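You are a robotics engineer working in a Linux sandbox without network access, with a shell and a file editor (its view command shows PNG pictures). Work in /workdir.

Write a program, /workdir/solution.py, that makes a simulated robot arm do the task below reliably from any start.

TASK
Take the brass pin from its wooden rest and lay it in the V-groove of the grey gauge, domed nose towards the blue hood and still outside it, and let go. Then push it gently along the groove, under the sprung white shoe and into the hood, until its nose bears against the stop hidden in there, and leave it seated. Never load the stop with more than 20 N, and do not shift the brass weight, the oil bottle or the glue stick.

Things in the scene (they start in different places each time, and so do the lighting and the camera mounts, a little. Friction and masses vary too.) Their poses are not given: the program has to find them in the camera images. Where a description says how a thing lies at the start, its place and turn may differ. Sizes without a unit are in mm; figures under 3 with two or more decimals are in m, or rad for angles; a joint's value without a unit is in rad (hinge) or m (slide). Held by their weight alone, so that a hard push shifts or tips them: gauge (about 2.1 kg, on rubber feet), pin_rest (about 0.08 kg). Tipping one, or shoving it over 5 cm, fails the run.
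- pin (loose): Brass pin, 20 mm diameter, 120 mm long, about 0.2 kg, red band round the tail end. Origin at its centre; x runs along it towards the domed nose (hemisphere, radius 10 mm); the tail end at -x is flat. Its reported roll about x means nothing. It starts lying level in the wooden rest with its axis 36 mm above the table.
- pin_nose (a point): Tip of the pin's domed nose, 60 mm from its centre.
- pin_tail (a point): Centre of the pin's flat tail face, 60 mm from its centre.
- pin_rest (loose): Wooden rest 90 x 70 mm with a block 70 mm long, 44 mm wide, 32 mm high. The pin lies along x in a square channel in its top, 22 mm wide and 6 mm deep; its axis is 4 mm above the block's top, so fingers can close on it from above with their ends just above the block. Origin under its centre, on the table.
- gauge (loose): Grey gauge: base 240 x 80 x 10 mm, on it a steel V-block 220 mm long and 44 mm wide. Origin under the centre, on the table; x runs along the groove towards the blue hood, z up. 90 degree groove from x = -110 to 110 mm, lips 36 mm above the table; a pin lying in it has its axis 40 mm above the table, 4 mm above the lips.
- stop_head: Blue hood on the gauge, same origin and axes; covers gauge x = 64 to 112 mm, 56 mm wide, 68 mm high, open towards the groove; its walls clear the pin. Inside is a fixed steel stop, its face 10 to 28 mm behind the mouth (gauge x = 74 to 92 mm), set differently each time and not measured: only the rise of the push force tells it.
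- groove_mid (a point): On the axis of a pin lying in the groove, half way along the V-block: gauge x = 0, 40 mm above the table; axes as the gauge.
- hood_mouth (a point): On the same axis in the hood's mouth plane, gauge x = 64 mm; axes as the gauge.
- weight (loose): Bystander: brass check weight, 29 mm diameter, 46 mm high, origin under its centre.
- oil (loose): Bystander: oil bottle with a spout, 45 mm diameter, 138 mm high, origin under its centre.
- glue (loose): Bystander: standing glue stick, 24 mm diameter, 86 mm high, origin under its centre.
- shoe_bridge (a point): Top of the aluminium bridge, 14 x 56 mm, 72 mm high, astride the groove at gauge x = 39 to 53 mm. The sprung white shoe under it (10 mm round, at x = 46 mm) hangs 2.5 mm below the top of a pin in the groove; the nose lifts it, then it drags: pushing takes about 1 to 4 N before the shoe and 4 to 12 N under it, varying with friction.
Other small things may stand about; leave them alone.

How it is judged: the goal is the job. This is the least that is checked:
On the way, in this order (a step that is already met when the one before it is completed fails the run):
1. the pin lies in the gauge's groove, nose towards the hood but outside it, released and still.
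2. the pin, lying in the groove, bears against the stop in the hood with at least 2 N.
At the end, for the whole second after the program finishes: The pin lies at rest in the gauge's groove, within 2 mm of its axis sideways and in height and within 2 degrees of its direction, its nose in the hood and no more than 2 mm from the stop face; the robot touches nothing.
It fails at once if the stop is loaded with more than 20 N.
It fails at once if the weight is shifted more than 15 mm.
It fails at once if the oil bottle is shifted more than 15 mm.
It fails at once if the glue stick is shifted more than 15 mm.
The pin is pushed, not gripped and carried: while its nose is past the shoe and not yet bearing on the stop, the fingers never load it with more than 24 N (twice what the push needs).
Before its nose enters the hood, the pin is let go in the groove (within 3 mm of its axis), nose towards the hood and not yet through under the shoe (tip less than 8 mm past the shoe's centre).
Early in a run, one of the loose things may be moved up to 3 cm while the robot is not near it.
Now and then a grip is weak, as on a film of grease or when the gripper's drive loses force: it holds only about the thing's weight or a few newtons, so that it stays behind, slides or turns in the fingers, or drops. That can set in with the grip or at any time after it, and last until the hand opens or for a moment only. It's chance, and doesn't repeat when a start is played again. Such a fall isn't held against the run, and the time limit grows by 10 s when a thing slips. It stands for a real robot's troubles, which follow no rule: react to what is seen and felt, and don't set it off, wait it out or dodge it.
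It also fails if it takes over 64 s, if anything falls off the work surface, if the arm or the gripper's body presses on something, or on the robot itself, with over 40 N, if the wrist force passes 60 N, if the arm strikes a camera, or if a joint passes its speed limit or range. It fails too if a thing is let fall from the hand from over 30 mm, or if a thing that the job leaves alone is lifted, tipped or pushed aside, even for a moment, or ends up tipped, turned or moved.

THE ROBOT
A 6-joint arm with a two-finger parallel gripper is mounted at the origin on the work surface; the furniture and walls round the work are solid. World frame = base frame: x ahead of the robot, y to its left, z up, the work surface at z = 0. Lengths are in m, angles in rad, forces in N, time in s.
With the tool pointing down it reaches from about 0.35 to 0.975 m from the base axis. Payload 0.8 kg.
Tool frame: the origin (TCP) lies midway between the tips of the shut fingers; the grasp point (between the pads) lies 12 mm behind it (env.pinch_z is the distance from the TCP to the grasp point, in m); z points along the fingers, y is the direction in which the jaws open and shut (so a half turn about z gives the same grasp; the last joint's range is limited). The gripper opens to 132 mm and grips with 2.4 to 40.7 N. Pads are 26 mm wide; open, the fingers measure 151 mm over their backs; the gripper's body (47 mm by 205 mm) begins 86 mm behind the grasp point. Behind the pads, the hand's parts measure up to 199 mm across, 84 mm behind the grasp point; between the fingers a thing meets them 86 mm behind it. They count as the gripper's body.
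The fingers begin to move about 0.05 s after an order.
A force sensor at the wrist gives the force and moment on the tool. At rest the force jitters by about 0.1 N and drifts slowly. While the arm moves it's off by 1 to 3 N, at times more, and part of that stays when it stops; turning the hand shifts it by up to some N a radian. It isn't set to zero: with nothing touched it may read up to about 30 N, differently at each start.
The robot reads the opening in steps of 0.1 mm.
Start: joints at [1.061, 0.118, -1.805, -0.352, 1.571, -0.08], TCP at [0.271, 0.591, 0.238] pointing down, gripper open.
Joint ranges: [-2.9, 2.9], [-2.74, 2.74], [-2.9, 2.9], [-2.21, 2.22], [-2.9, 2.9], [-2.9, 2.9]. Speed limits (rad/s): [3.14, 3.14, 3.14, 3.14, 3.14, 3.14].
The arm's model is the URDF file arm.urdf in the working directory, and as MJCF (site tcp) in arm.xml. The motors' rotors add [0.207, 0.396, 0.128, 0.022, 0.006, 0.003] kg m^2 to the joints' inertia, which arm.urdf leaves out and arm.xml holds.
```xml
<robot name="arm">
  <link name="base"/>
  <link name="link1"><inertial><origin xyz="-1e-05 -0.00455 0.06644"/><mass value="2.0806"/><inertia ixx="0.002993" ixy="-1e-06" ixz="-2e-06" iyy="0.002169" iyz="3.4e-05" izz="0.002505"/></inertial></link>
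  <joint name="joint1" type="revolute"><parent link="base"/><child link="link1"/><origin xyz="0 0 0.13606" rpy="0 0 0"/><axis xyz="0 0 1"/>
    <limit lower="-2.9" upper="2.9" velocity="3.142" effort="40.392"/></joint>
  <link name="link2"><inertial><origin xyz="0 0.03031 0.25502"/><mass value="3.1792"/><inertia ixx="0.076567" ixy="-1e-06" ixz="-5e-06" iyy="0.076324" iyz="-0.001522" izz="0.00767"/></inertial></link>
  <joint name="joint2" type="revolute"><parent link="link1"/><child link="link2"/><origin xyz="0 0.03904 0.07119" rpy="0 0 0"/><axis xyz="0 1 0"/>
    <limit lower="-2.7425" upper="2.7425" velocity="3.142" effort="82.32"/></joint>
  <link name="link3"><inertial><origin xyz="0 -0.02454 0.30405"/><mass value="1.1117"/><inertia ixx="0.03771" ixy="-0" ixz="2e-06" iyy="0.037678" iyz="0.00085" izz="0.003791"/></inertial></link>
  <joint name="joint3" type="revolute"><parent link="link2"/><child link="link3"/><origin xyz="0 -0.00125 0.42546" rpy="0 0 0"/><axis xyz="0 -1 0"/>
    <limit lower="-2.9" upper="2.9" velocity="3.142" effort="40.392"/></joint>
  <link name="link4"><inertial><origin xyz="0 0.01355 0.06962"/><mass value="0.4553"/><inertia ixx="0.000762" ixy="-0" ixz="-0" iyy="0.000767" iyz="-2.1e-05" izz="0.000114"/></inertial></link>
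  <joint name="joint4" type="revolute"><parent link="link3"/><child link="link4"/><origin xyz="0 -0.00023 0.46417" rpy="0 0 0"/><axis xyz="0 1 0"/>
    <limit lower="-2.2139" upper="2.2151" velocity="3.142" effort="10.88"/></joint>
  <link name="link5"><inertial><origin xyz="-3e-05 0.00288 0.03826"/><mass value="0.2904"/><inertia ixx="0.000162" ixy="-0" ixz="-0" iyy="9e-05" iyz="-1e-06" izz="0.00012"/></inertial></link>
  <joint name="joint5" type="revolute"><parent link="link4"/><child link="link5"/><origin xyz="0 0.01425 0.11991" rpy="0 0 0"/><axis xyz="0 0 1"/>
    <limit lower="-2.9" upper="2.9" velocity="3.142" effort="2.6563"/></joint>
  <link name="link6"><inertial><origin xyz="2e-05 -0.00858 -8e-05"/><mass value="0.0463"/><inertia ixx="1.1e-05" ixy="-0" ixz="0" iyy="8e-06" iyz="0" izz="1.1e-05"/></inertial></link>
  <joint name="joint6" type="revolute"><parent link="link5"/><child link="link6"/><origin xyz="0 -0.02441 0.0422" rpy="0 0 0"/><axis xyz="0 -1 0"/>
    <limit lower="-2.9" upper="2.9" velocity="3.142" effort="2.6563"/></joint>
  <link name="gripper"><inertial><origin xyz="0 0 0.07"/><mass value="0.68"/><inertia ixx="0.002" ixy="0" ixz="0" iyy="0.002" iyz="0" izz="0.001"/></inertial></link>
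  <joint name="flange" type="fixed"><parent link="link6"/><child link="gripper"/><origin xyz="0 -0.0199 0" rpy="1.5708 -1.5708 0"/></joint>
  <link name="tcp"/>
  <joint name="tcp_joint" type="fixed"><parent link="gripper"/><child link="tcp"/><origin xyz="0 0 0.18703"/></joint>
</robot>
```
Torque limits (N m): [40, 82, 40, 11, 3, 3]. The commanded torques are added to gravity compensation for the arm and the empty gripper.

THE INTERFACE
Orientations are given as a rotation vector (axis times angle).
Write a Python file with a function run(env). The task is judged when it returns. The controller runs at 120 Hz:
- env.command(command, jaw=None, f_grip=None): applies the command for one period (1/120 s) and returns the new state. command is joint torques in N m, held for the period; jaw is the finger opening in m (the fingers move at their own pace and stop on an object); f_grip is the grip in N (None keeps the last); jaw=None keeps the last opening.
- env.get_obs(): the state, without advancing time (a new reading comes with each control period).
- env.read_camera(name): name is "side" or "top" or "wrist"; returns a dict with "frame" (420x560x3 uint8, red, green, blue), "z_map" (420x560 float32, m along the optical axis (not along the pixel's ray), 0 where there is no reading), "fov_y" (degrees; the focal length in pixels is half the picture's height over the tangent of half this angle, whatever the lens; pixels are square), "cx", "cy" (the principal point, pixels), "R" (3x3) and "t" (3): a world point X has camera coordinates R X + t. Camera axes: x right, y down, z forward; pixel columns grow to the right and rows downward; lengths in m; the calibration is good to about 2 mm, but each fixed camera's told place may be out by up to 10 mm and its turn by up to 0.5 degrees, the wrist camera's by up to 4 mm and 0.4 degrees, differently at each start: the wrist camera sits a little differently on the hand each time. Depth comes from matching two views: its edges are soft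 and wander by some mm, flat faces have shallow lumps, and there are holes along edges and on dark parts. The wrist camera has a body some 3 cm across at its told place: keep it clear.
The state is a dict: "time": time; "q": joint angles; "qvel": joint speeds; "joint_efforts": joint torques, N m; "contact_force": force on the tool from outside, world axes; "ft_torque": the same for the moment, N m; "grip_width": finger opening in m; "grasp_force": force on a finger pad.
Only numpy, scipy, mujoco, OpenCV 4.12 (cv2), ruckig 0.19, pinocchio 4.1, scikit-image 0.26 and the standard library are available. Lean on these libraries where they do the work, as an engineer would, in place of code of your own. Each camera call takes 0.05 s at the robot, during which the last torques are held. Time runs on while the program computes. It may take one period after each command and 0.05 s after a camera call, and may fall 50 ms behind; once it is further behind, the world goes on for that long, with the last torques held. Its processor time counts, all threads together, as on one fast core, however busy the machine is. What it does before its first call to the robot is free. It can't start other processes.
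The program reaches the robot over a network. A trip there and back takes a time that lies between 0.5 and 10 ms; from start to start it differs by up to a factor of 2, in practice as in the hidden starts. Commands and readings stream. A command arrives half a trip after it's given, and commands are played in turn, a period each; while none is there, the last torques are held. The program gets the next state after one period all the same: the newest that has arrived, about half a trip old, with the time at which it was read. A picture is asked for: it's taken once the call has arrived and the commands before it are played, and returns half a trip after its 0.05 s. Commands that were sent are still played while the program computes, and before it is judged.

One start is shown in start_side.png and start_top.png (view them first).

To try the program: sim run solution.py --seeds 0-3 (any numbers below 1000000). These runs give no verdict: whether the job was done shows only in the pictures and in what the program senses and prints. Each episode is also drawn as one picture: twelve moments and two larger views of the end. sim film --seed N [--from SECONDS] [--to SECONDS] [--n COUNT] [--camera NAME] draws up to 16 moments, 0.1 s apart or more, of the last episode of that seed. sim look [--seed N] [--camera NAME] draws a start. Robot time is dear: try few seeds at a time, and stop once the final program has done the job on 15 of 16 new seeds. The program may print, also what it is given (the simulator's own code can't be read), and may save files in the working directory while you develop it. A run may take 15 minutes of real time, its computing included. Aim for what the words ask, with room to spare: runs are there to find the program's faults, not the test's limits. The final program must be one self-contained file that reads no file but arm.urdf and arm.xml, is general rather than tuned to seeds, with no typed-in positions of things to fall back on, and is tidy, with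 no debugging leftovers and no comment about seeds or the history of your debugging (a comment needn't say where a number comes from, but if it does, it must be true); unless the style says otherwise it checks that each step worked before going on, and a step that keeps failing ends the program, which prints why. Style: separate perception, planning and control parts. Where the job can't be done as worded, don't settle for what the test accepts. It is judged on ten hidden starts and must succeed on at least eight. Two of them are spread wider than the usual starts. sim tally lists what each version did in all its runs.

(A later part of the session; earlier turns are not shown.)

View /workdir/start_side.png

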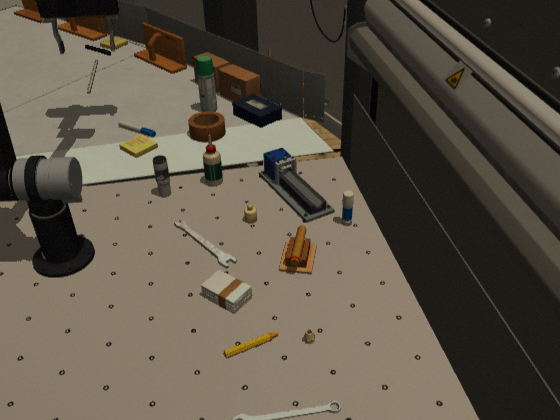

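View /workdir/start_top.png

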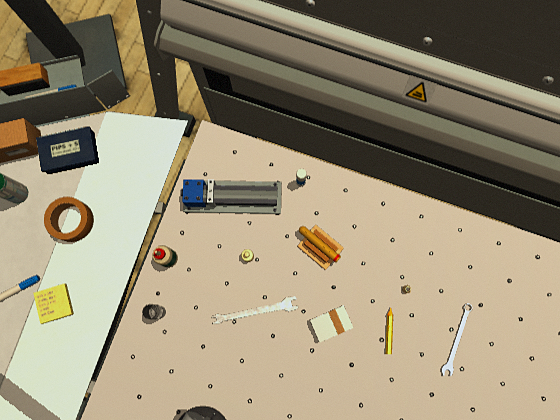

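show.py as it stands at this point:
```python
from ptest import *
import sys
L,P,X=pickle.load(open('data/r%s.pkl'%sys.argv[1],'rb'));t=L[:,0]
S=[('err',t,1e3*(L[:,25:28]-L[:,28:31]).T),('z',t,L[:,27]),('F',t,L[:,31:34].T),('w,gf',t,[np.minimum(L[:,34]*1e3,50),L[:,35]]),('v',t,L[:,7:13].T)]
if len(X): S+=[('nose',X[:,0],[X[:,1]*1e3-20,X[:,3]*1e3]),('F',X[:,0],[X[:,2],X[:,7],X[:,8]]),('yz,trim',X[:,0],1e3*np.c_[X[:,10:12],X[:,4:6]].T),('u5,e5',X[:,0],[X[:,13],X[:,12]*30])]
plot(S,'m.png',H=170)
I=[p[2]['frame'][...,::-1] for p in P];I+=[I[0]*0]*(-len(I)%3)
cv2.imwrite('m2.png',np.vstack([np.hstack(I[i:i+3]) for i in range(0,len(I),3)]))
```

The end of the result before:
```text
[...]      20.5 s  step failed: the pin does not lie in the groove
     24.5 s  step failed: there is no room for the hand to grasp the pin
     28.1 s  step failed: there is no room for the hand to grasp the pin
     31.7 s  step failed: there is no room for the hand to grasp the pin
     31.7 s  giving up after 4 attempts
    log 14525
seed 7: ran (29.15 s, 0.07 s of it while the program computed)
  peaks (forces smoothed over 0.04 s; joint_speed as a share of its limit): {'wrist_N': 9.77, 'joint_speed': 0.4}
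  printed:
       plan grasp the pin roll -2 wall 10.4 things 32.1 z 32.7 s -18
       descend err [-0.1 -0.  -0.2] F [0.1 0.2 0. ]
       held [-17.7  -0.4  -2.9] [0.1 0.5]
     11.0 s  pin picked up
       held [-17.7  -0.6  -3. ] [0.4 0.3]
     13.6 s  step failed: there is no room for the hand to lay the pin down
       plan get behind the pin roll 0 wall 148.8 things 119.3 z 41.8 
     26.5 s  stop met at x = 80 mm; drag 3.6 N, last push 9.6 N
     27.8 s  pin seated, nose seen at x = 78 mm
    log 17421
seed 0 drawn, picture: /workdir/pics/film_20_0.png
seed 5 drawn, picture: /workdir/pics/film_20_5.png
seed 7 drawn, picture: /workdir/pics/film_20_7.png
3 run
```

```bash
cd /workdir; for t in 32263 14525 17421; do python show.py $t; cp m.png a$t.png; cp m2.png b$t.png; done
```

View /workdir/b14525.png

View /workdir/b17421.png

View /workdir/b32263.png

View /workdir/a32263.png

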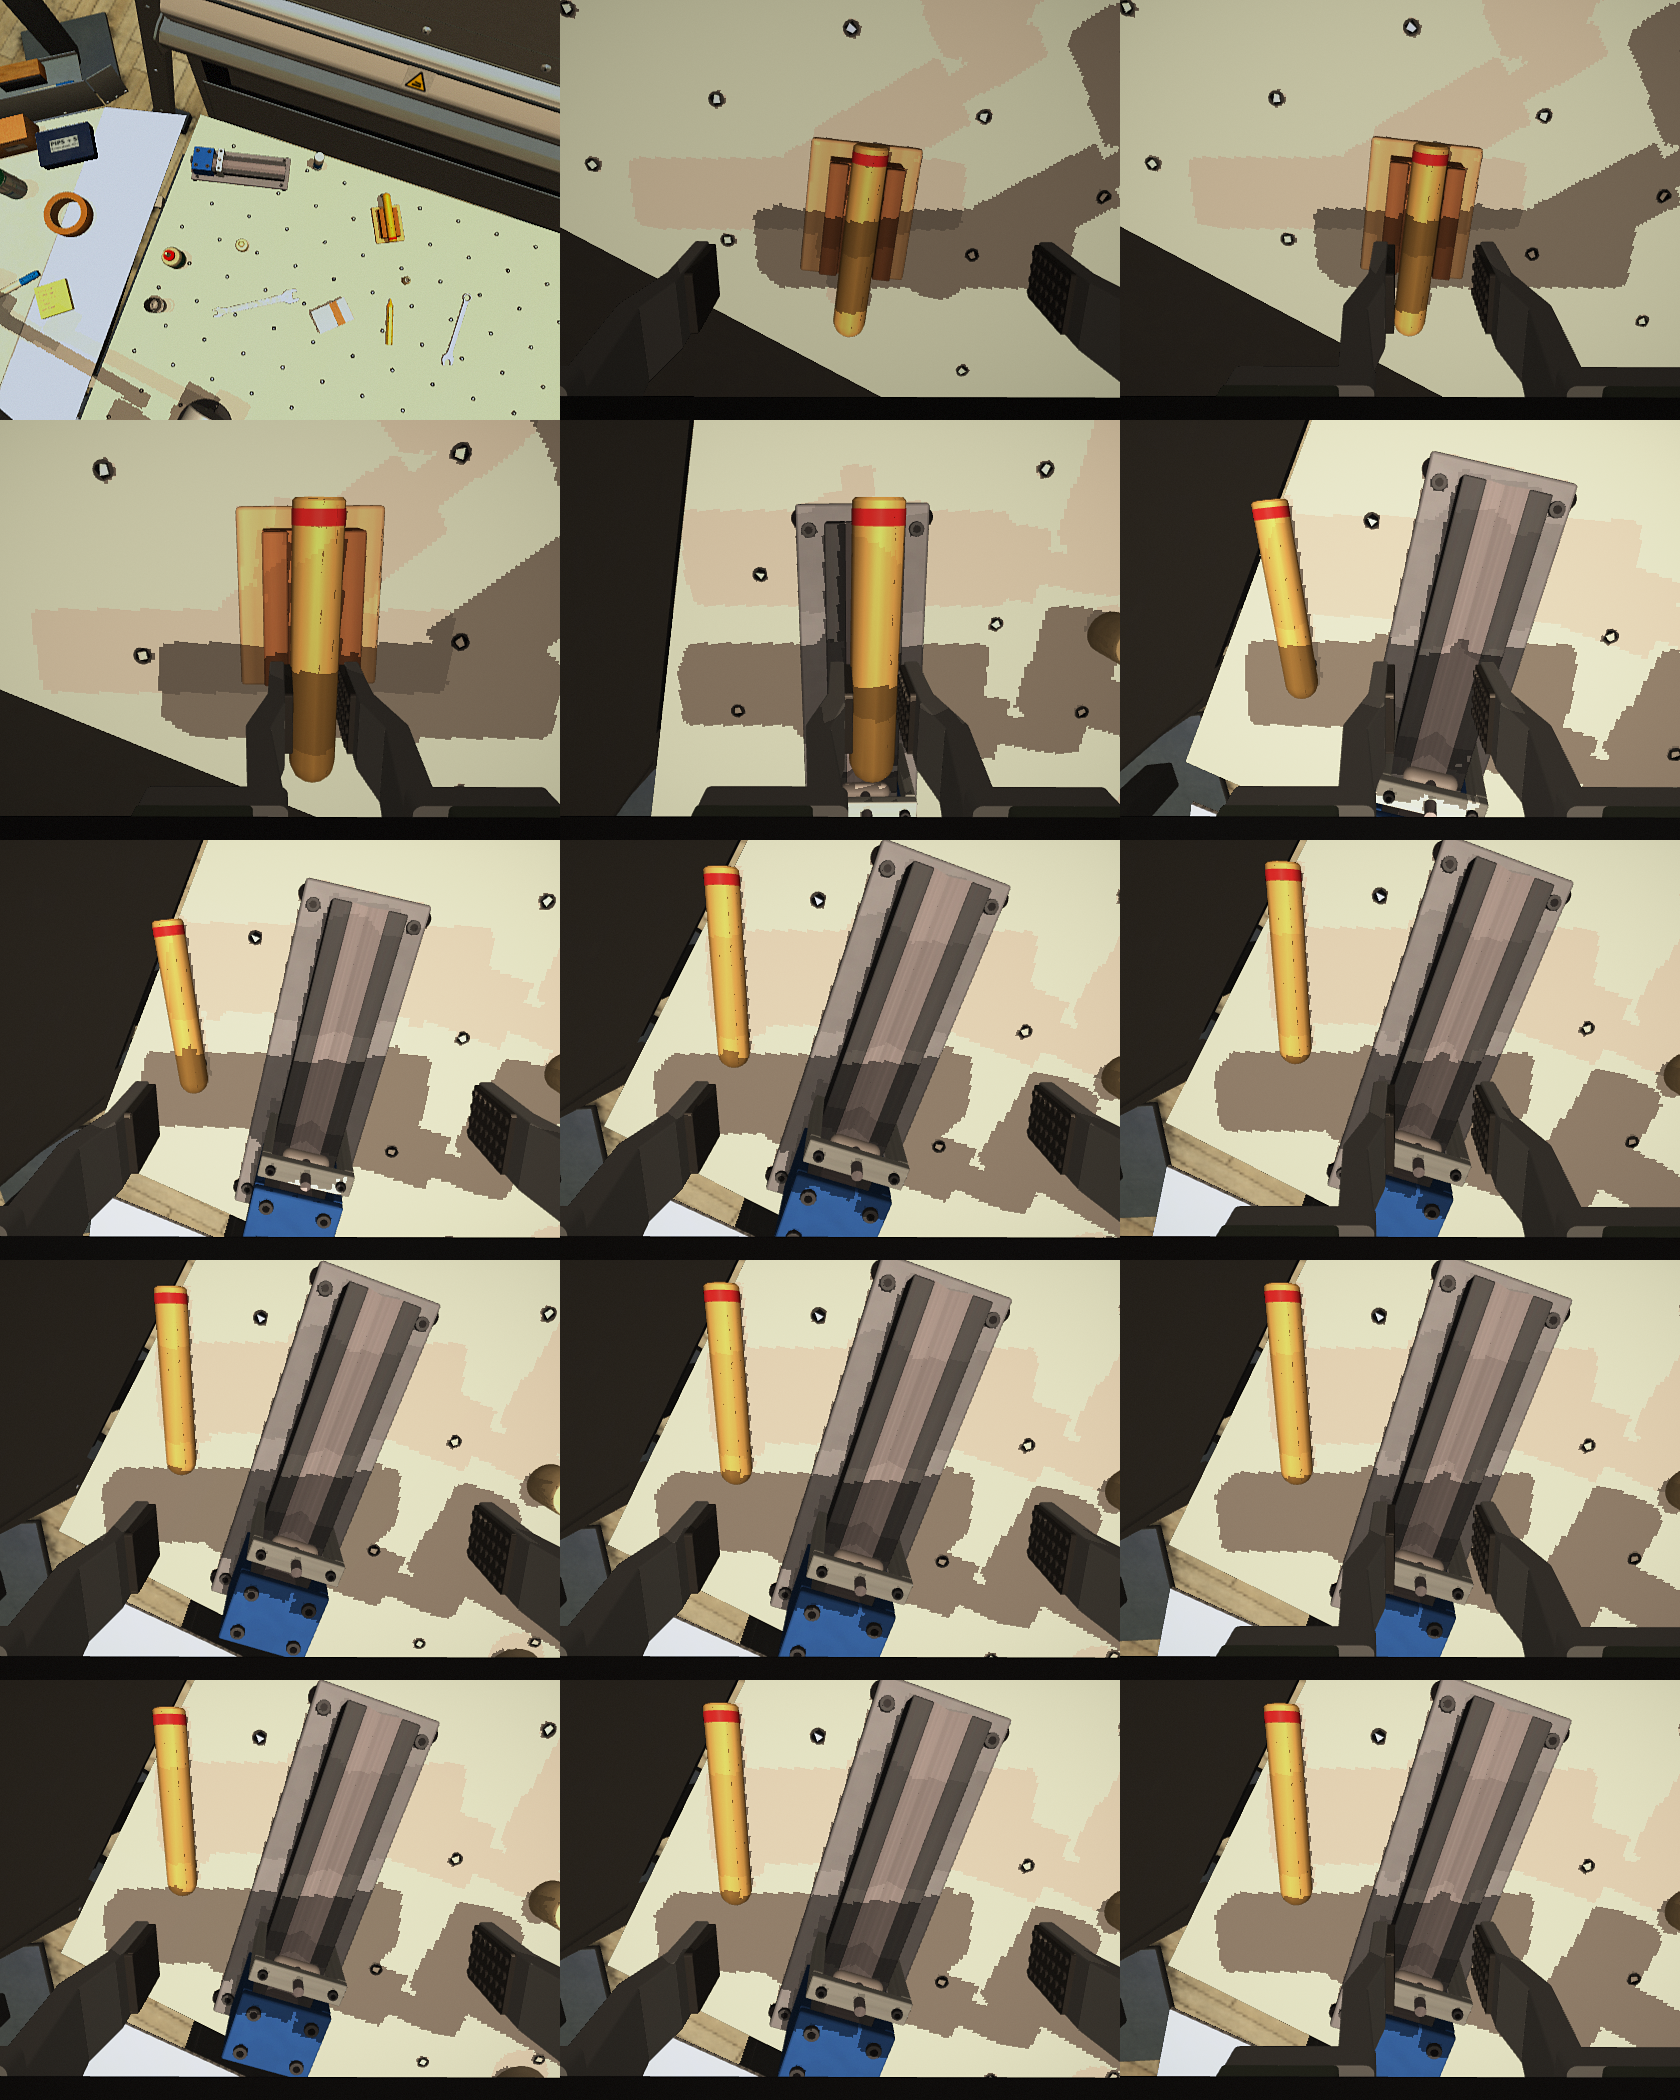

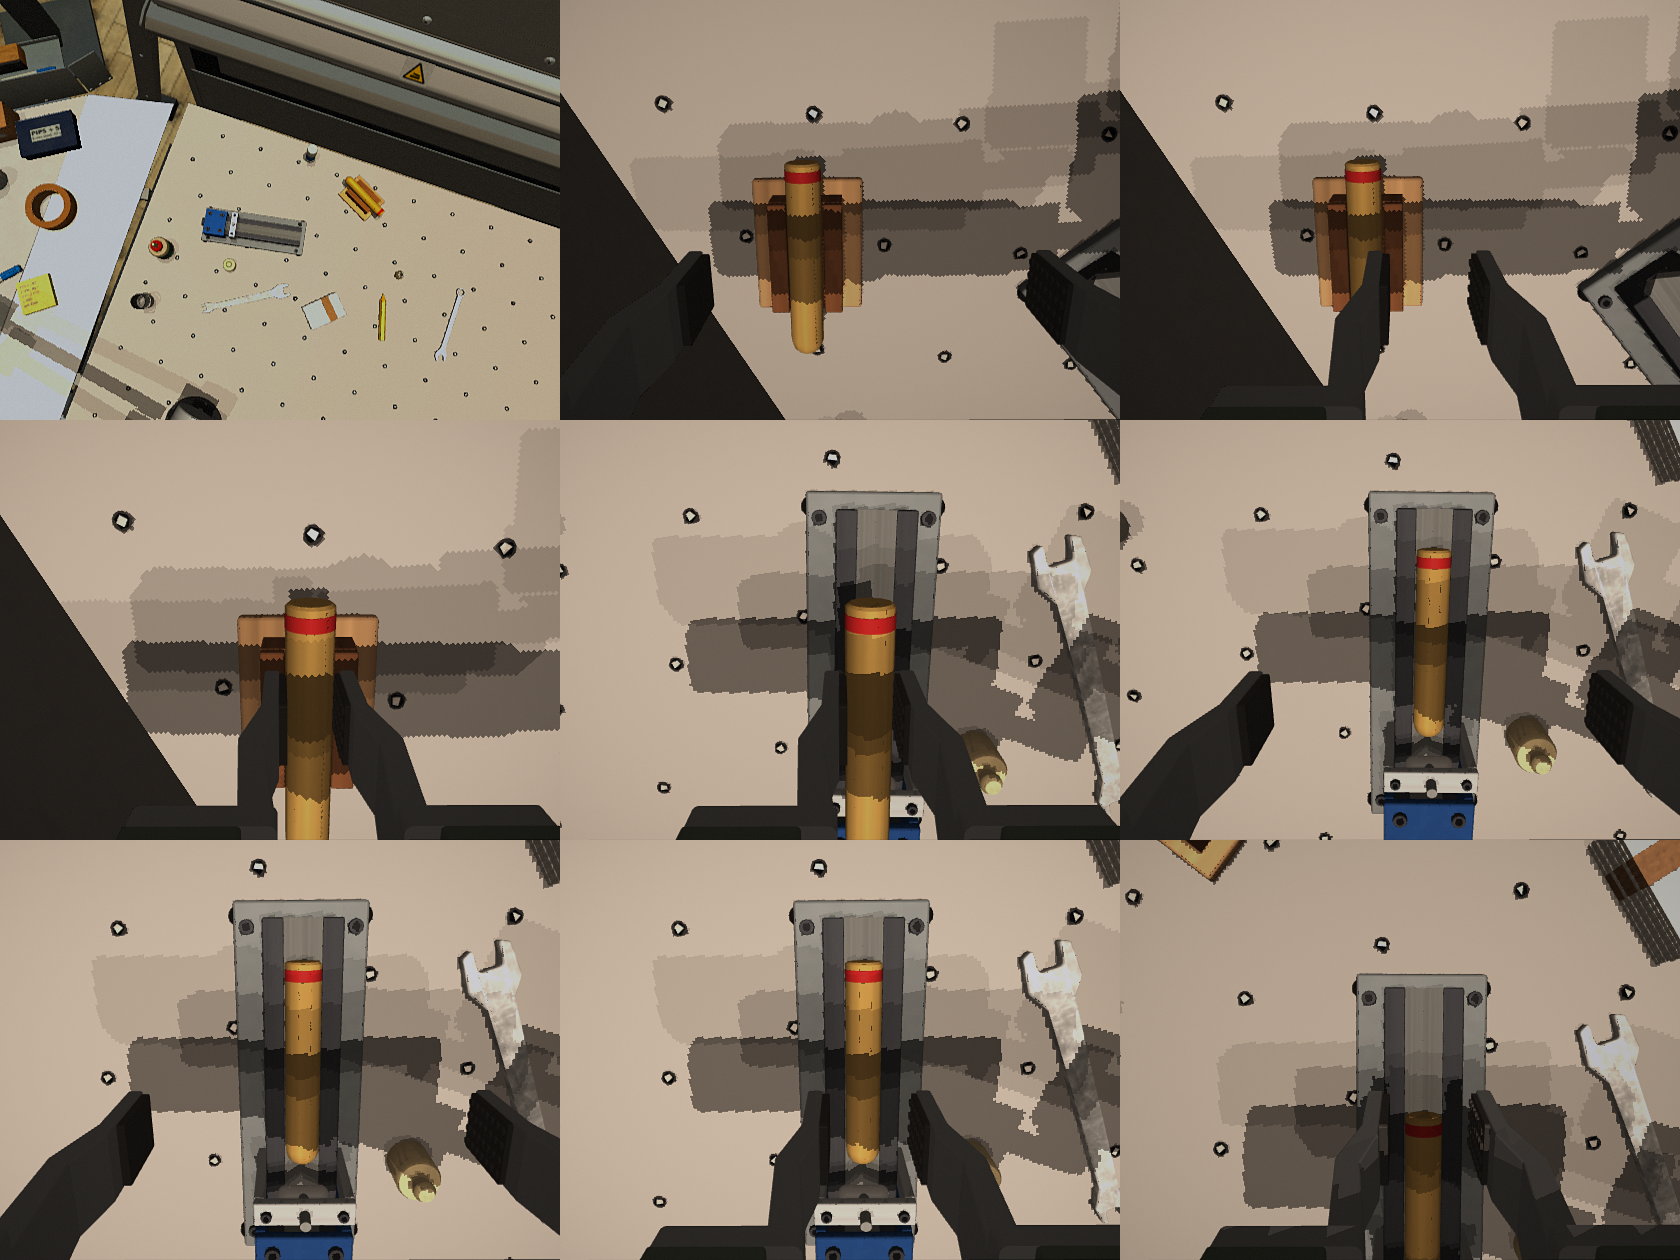

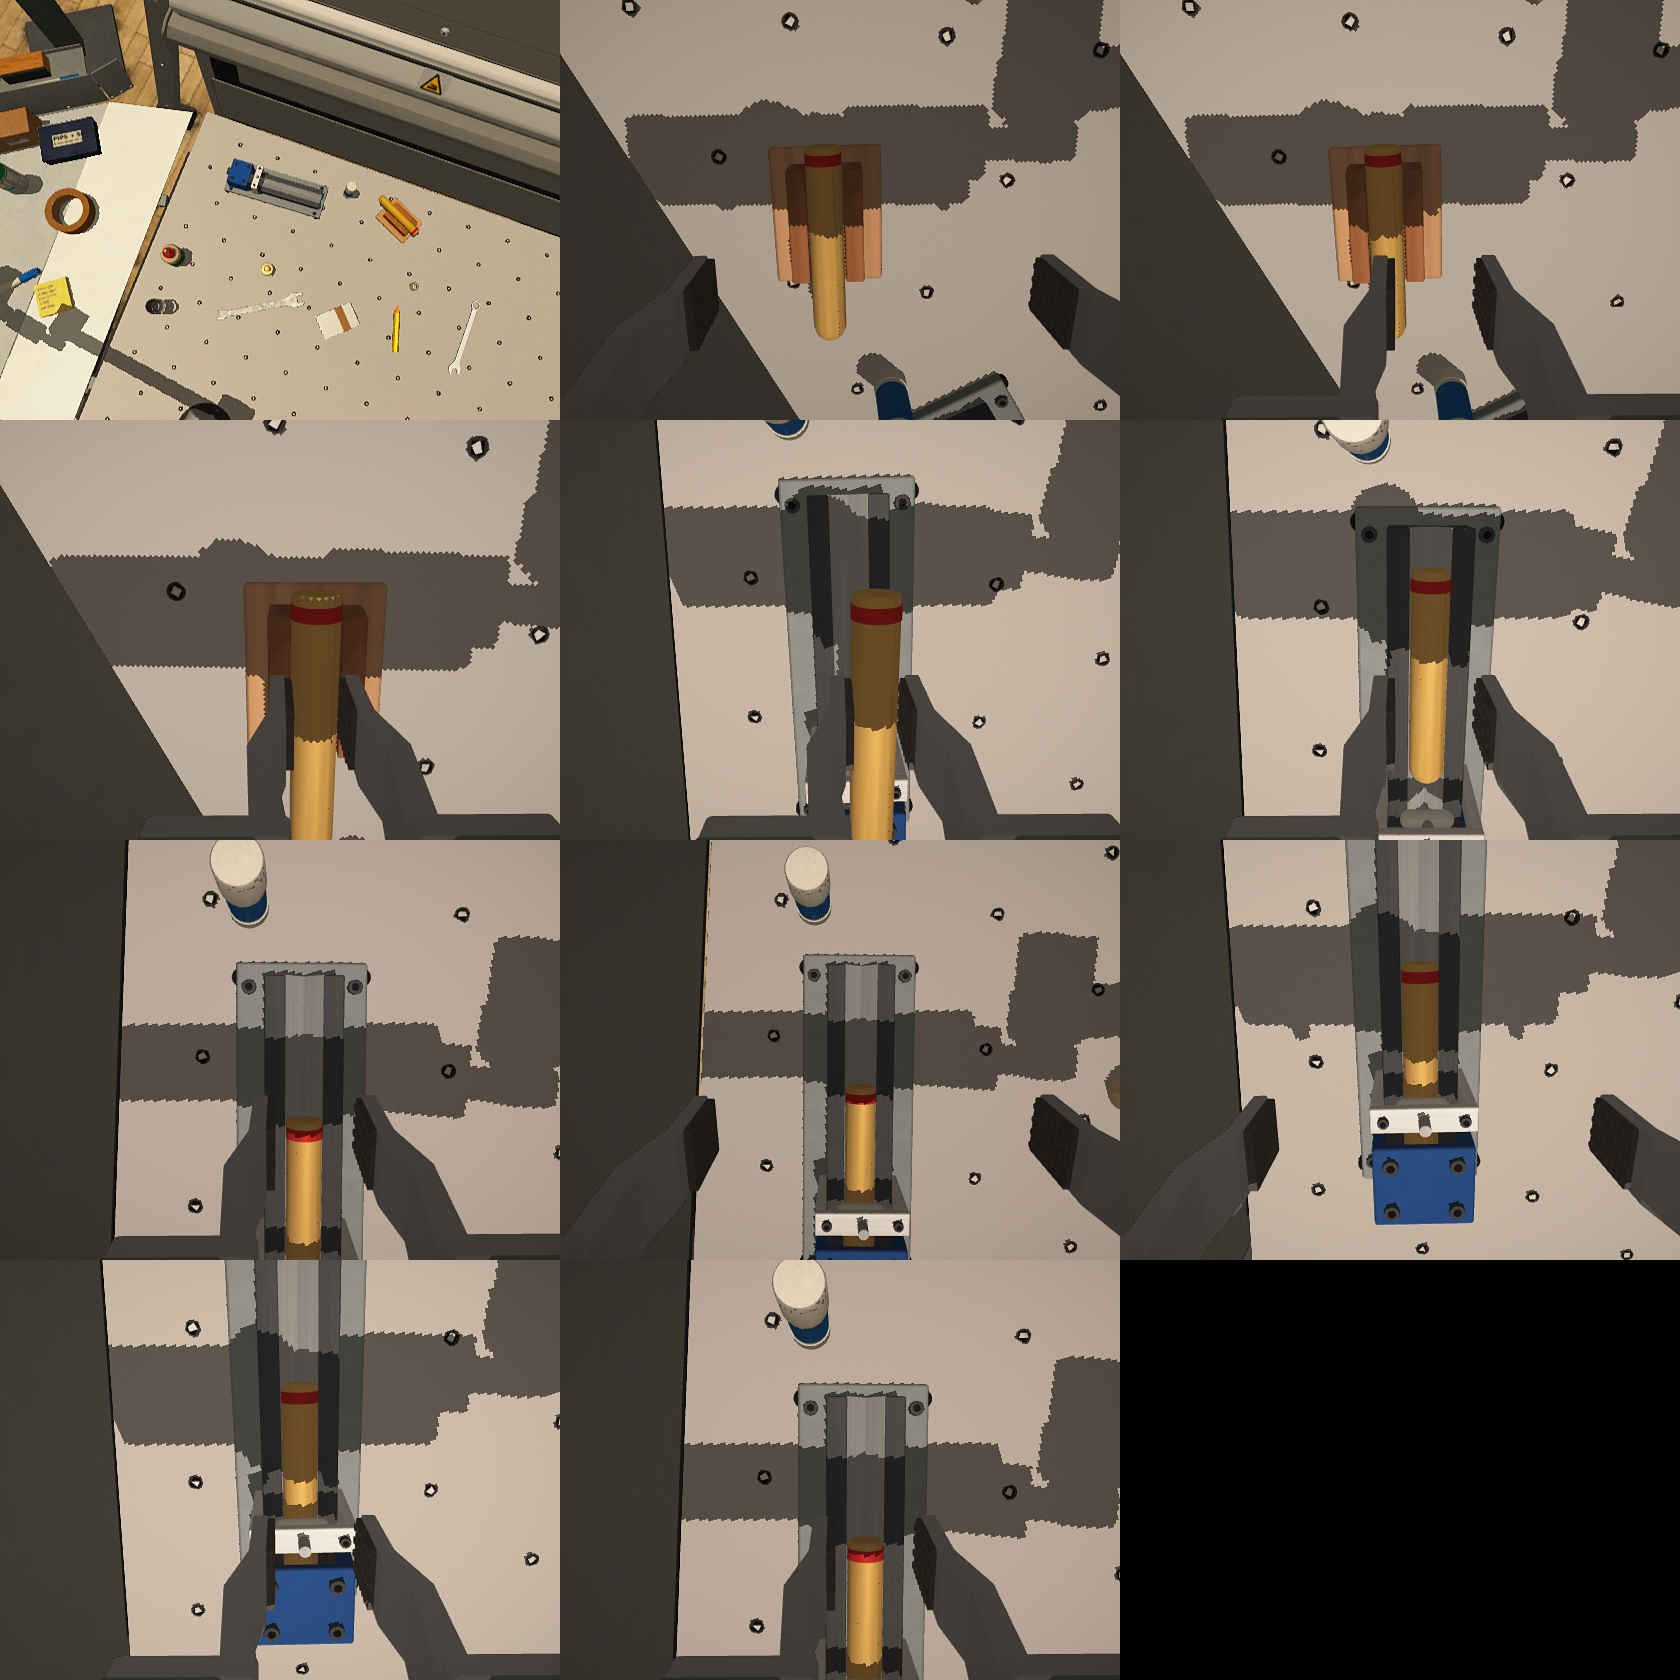

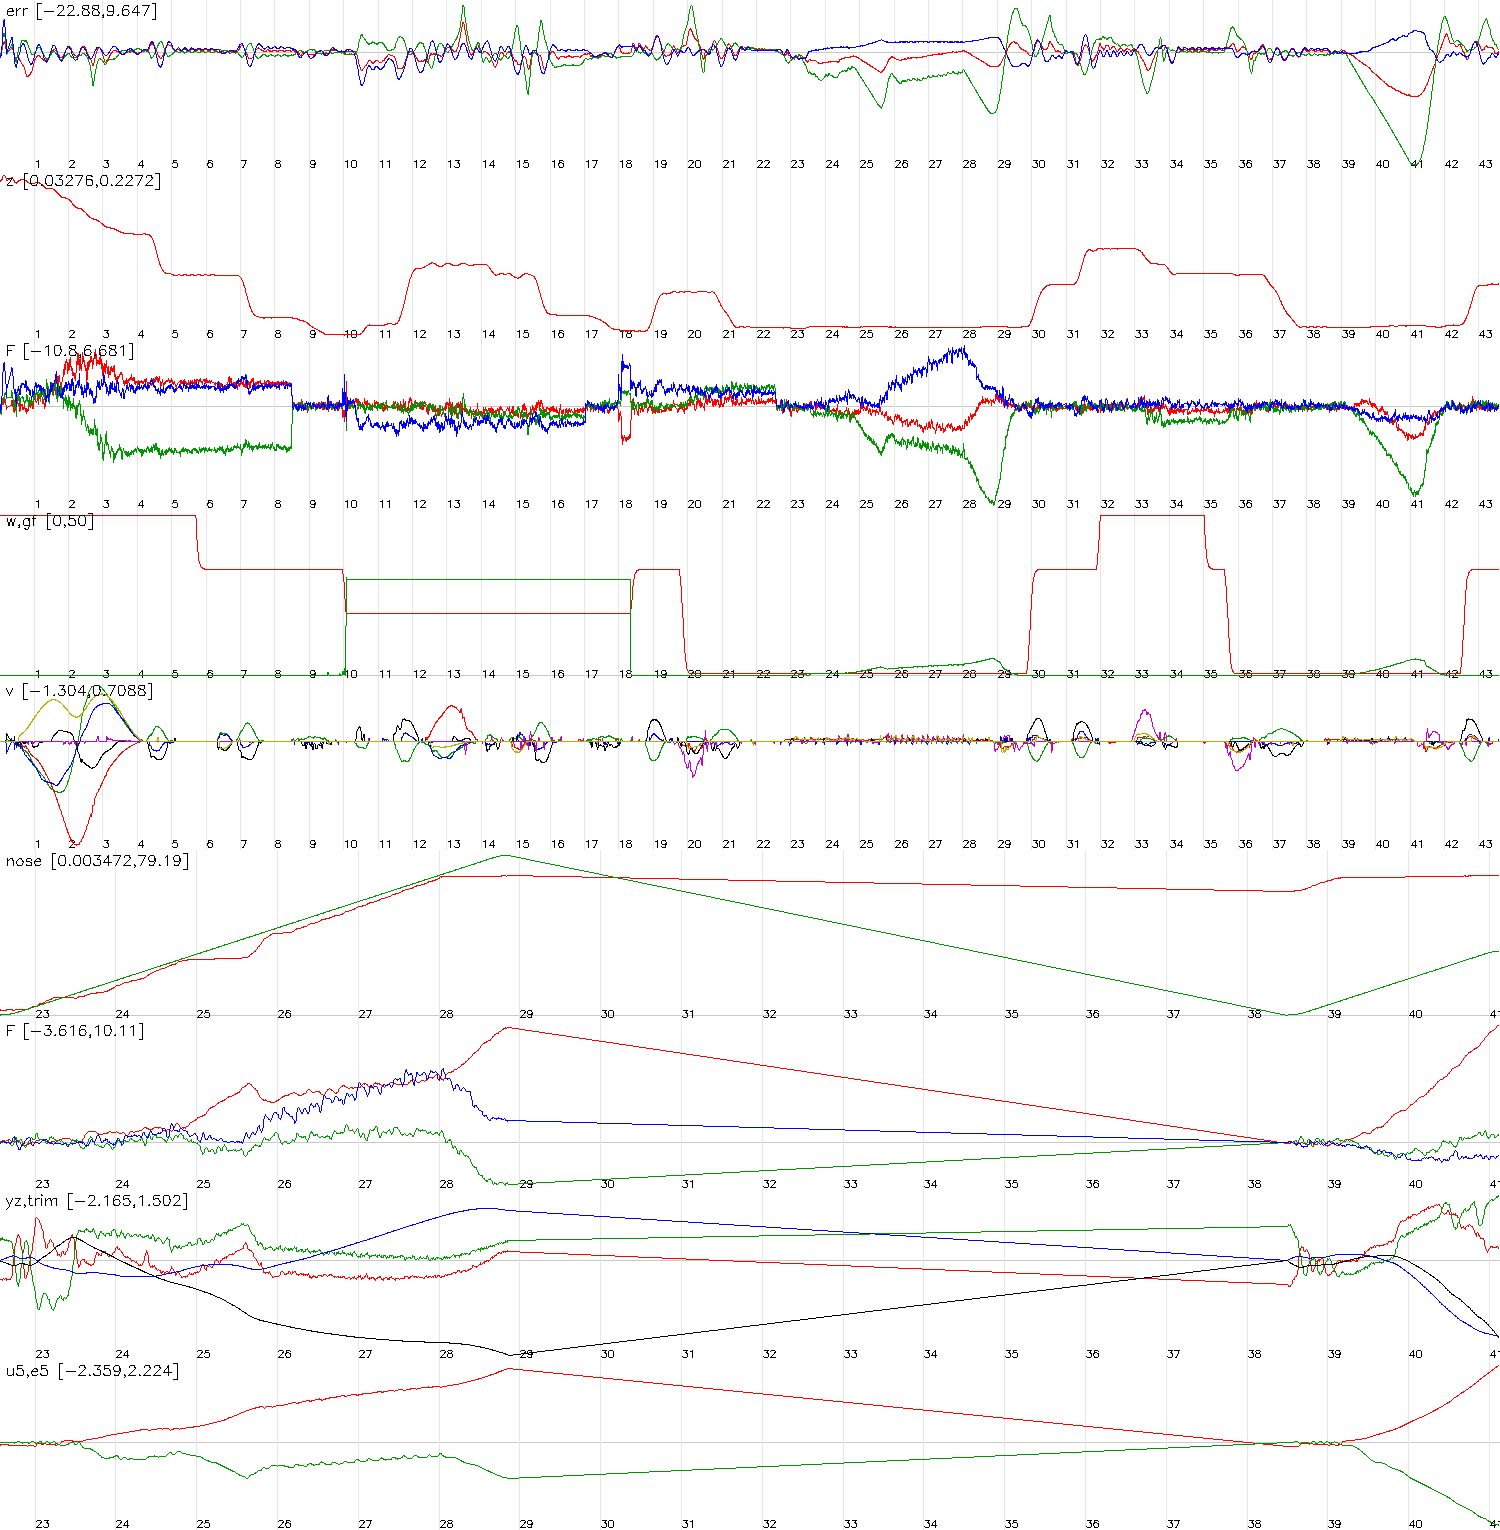

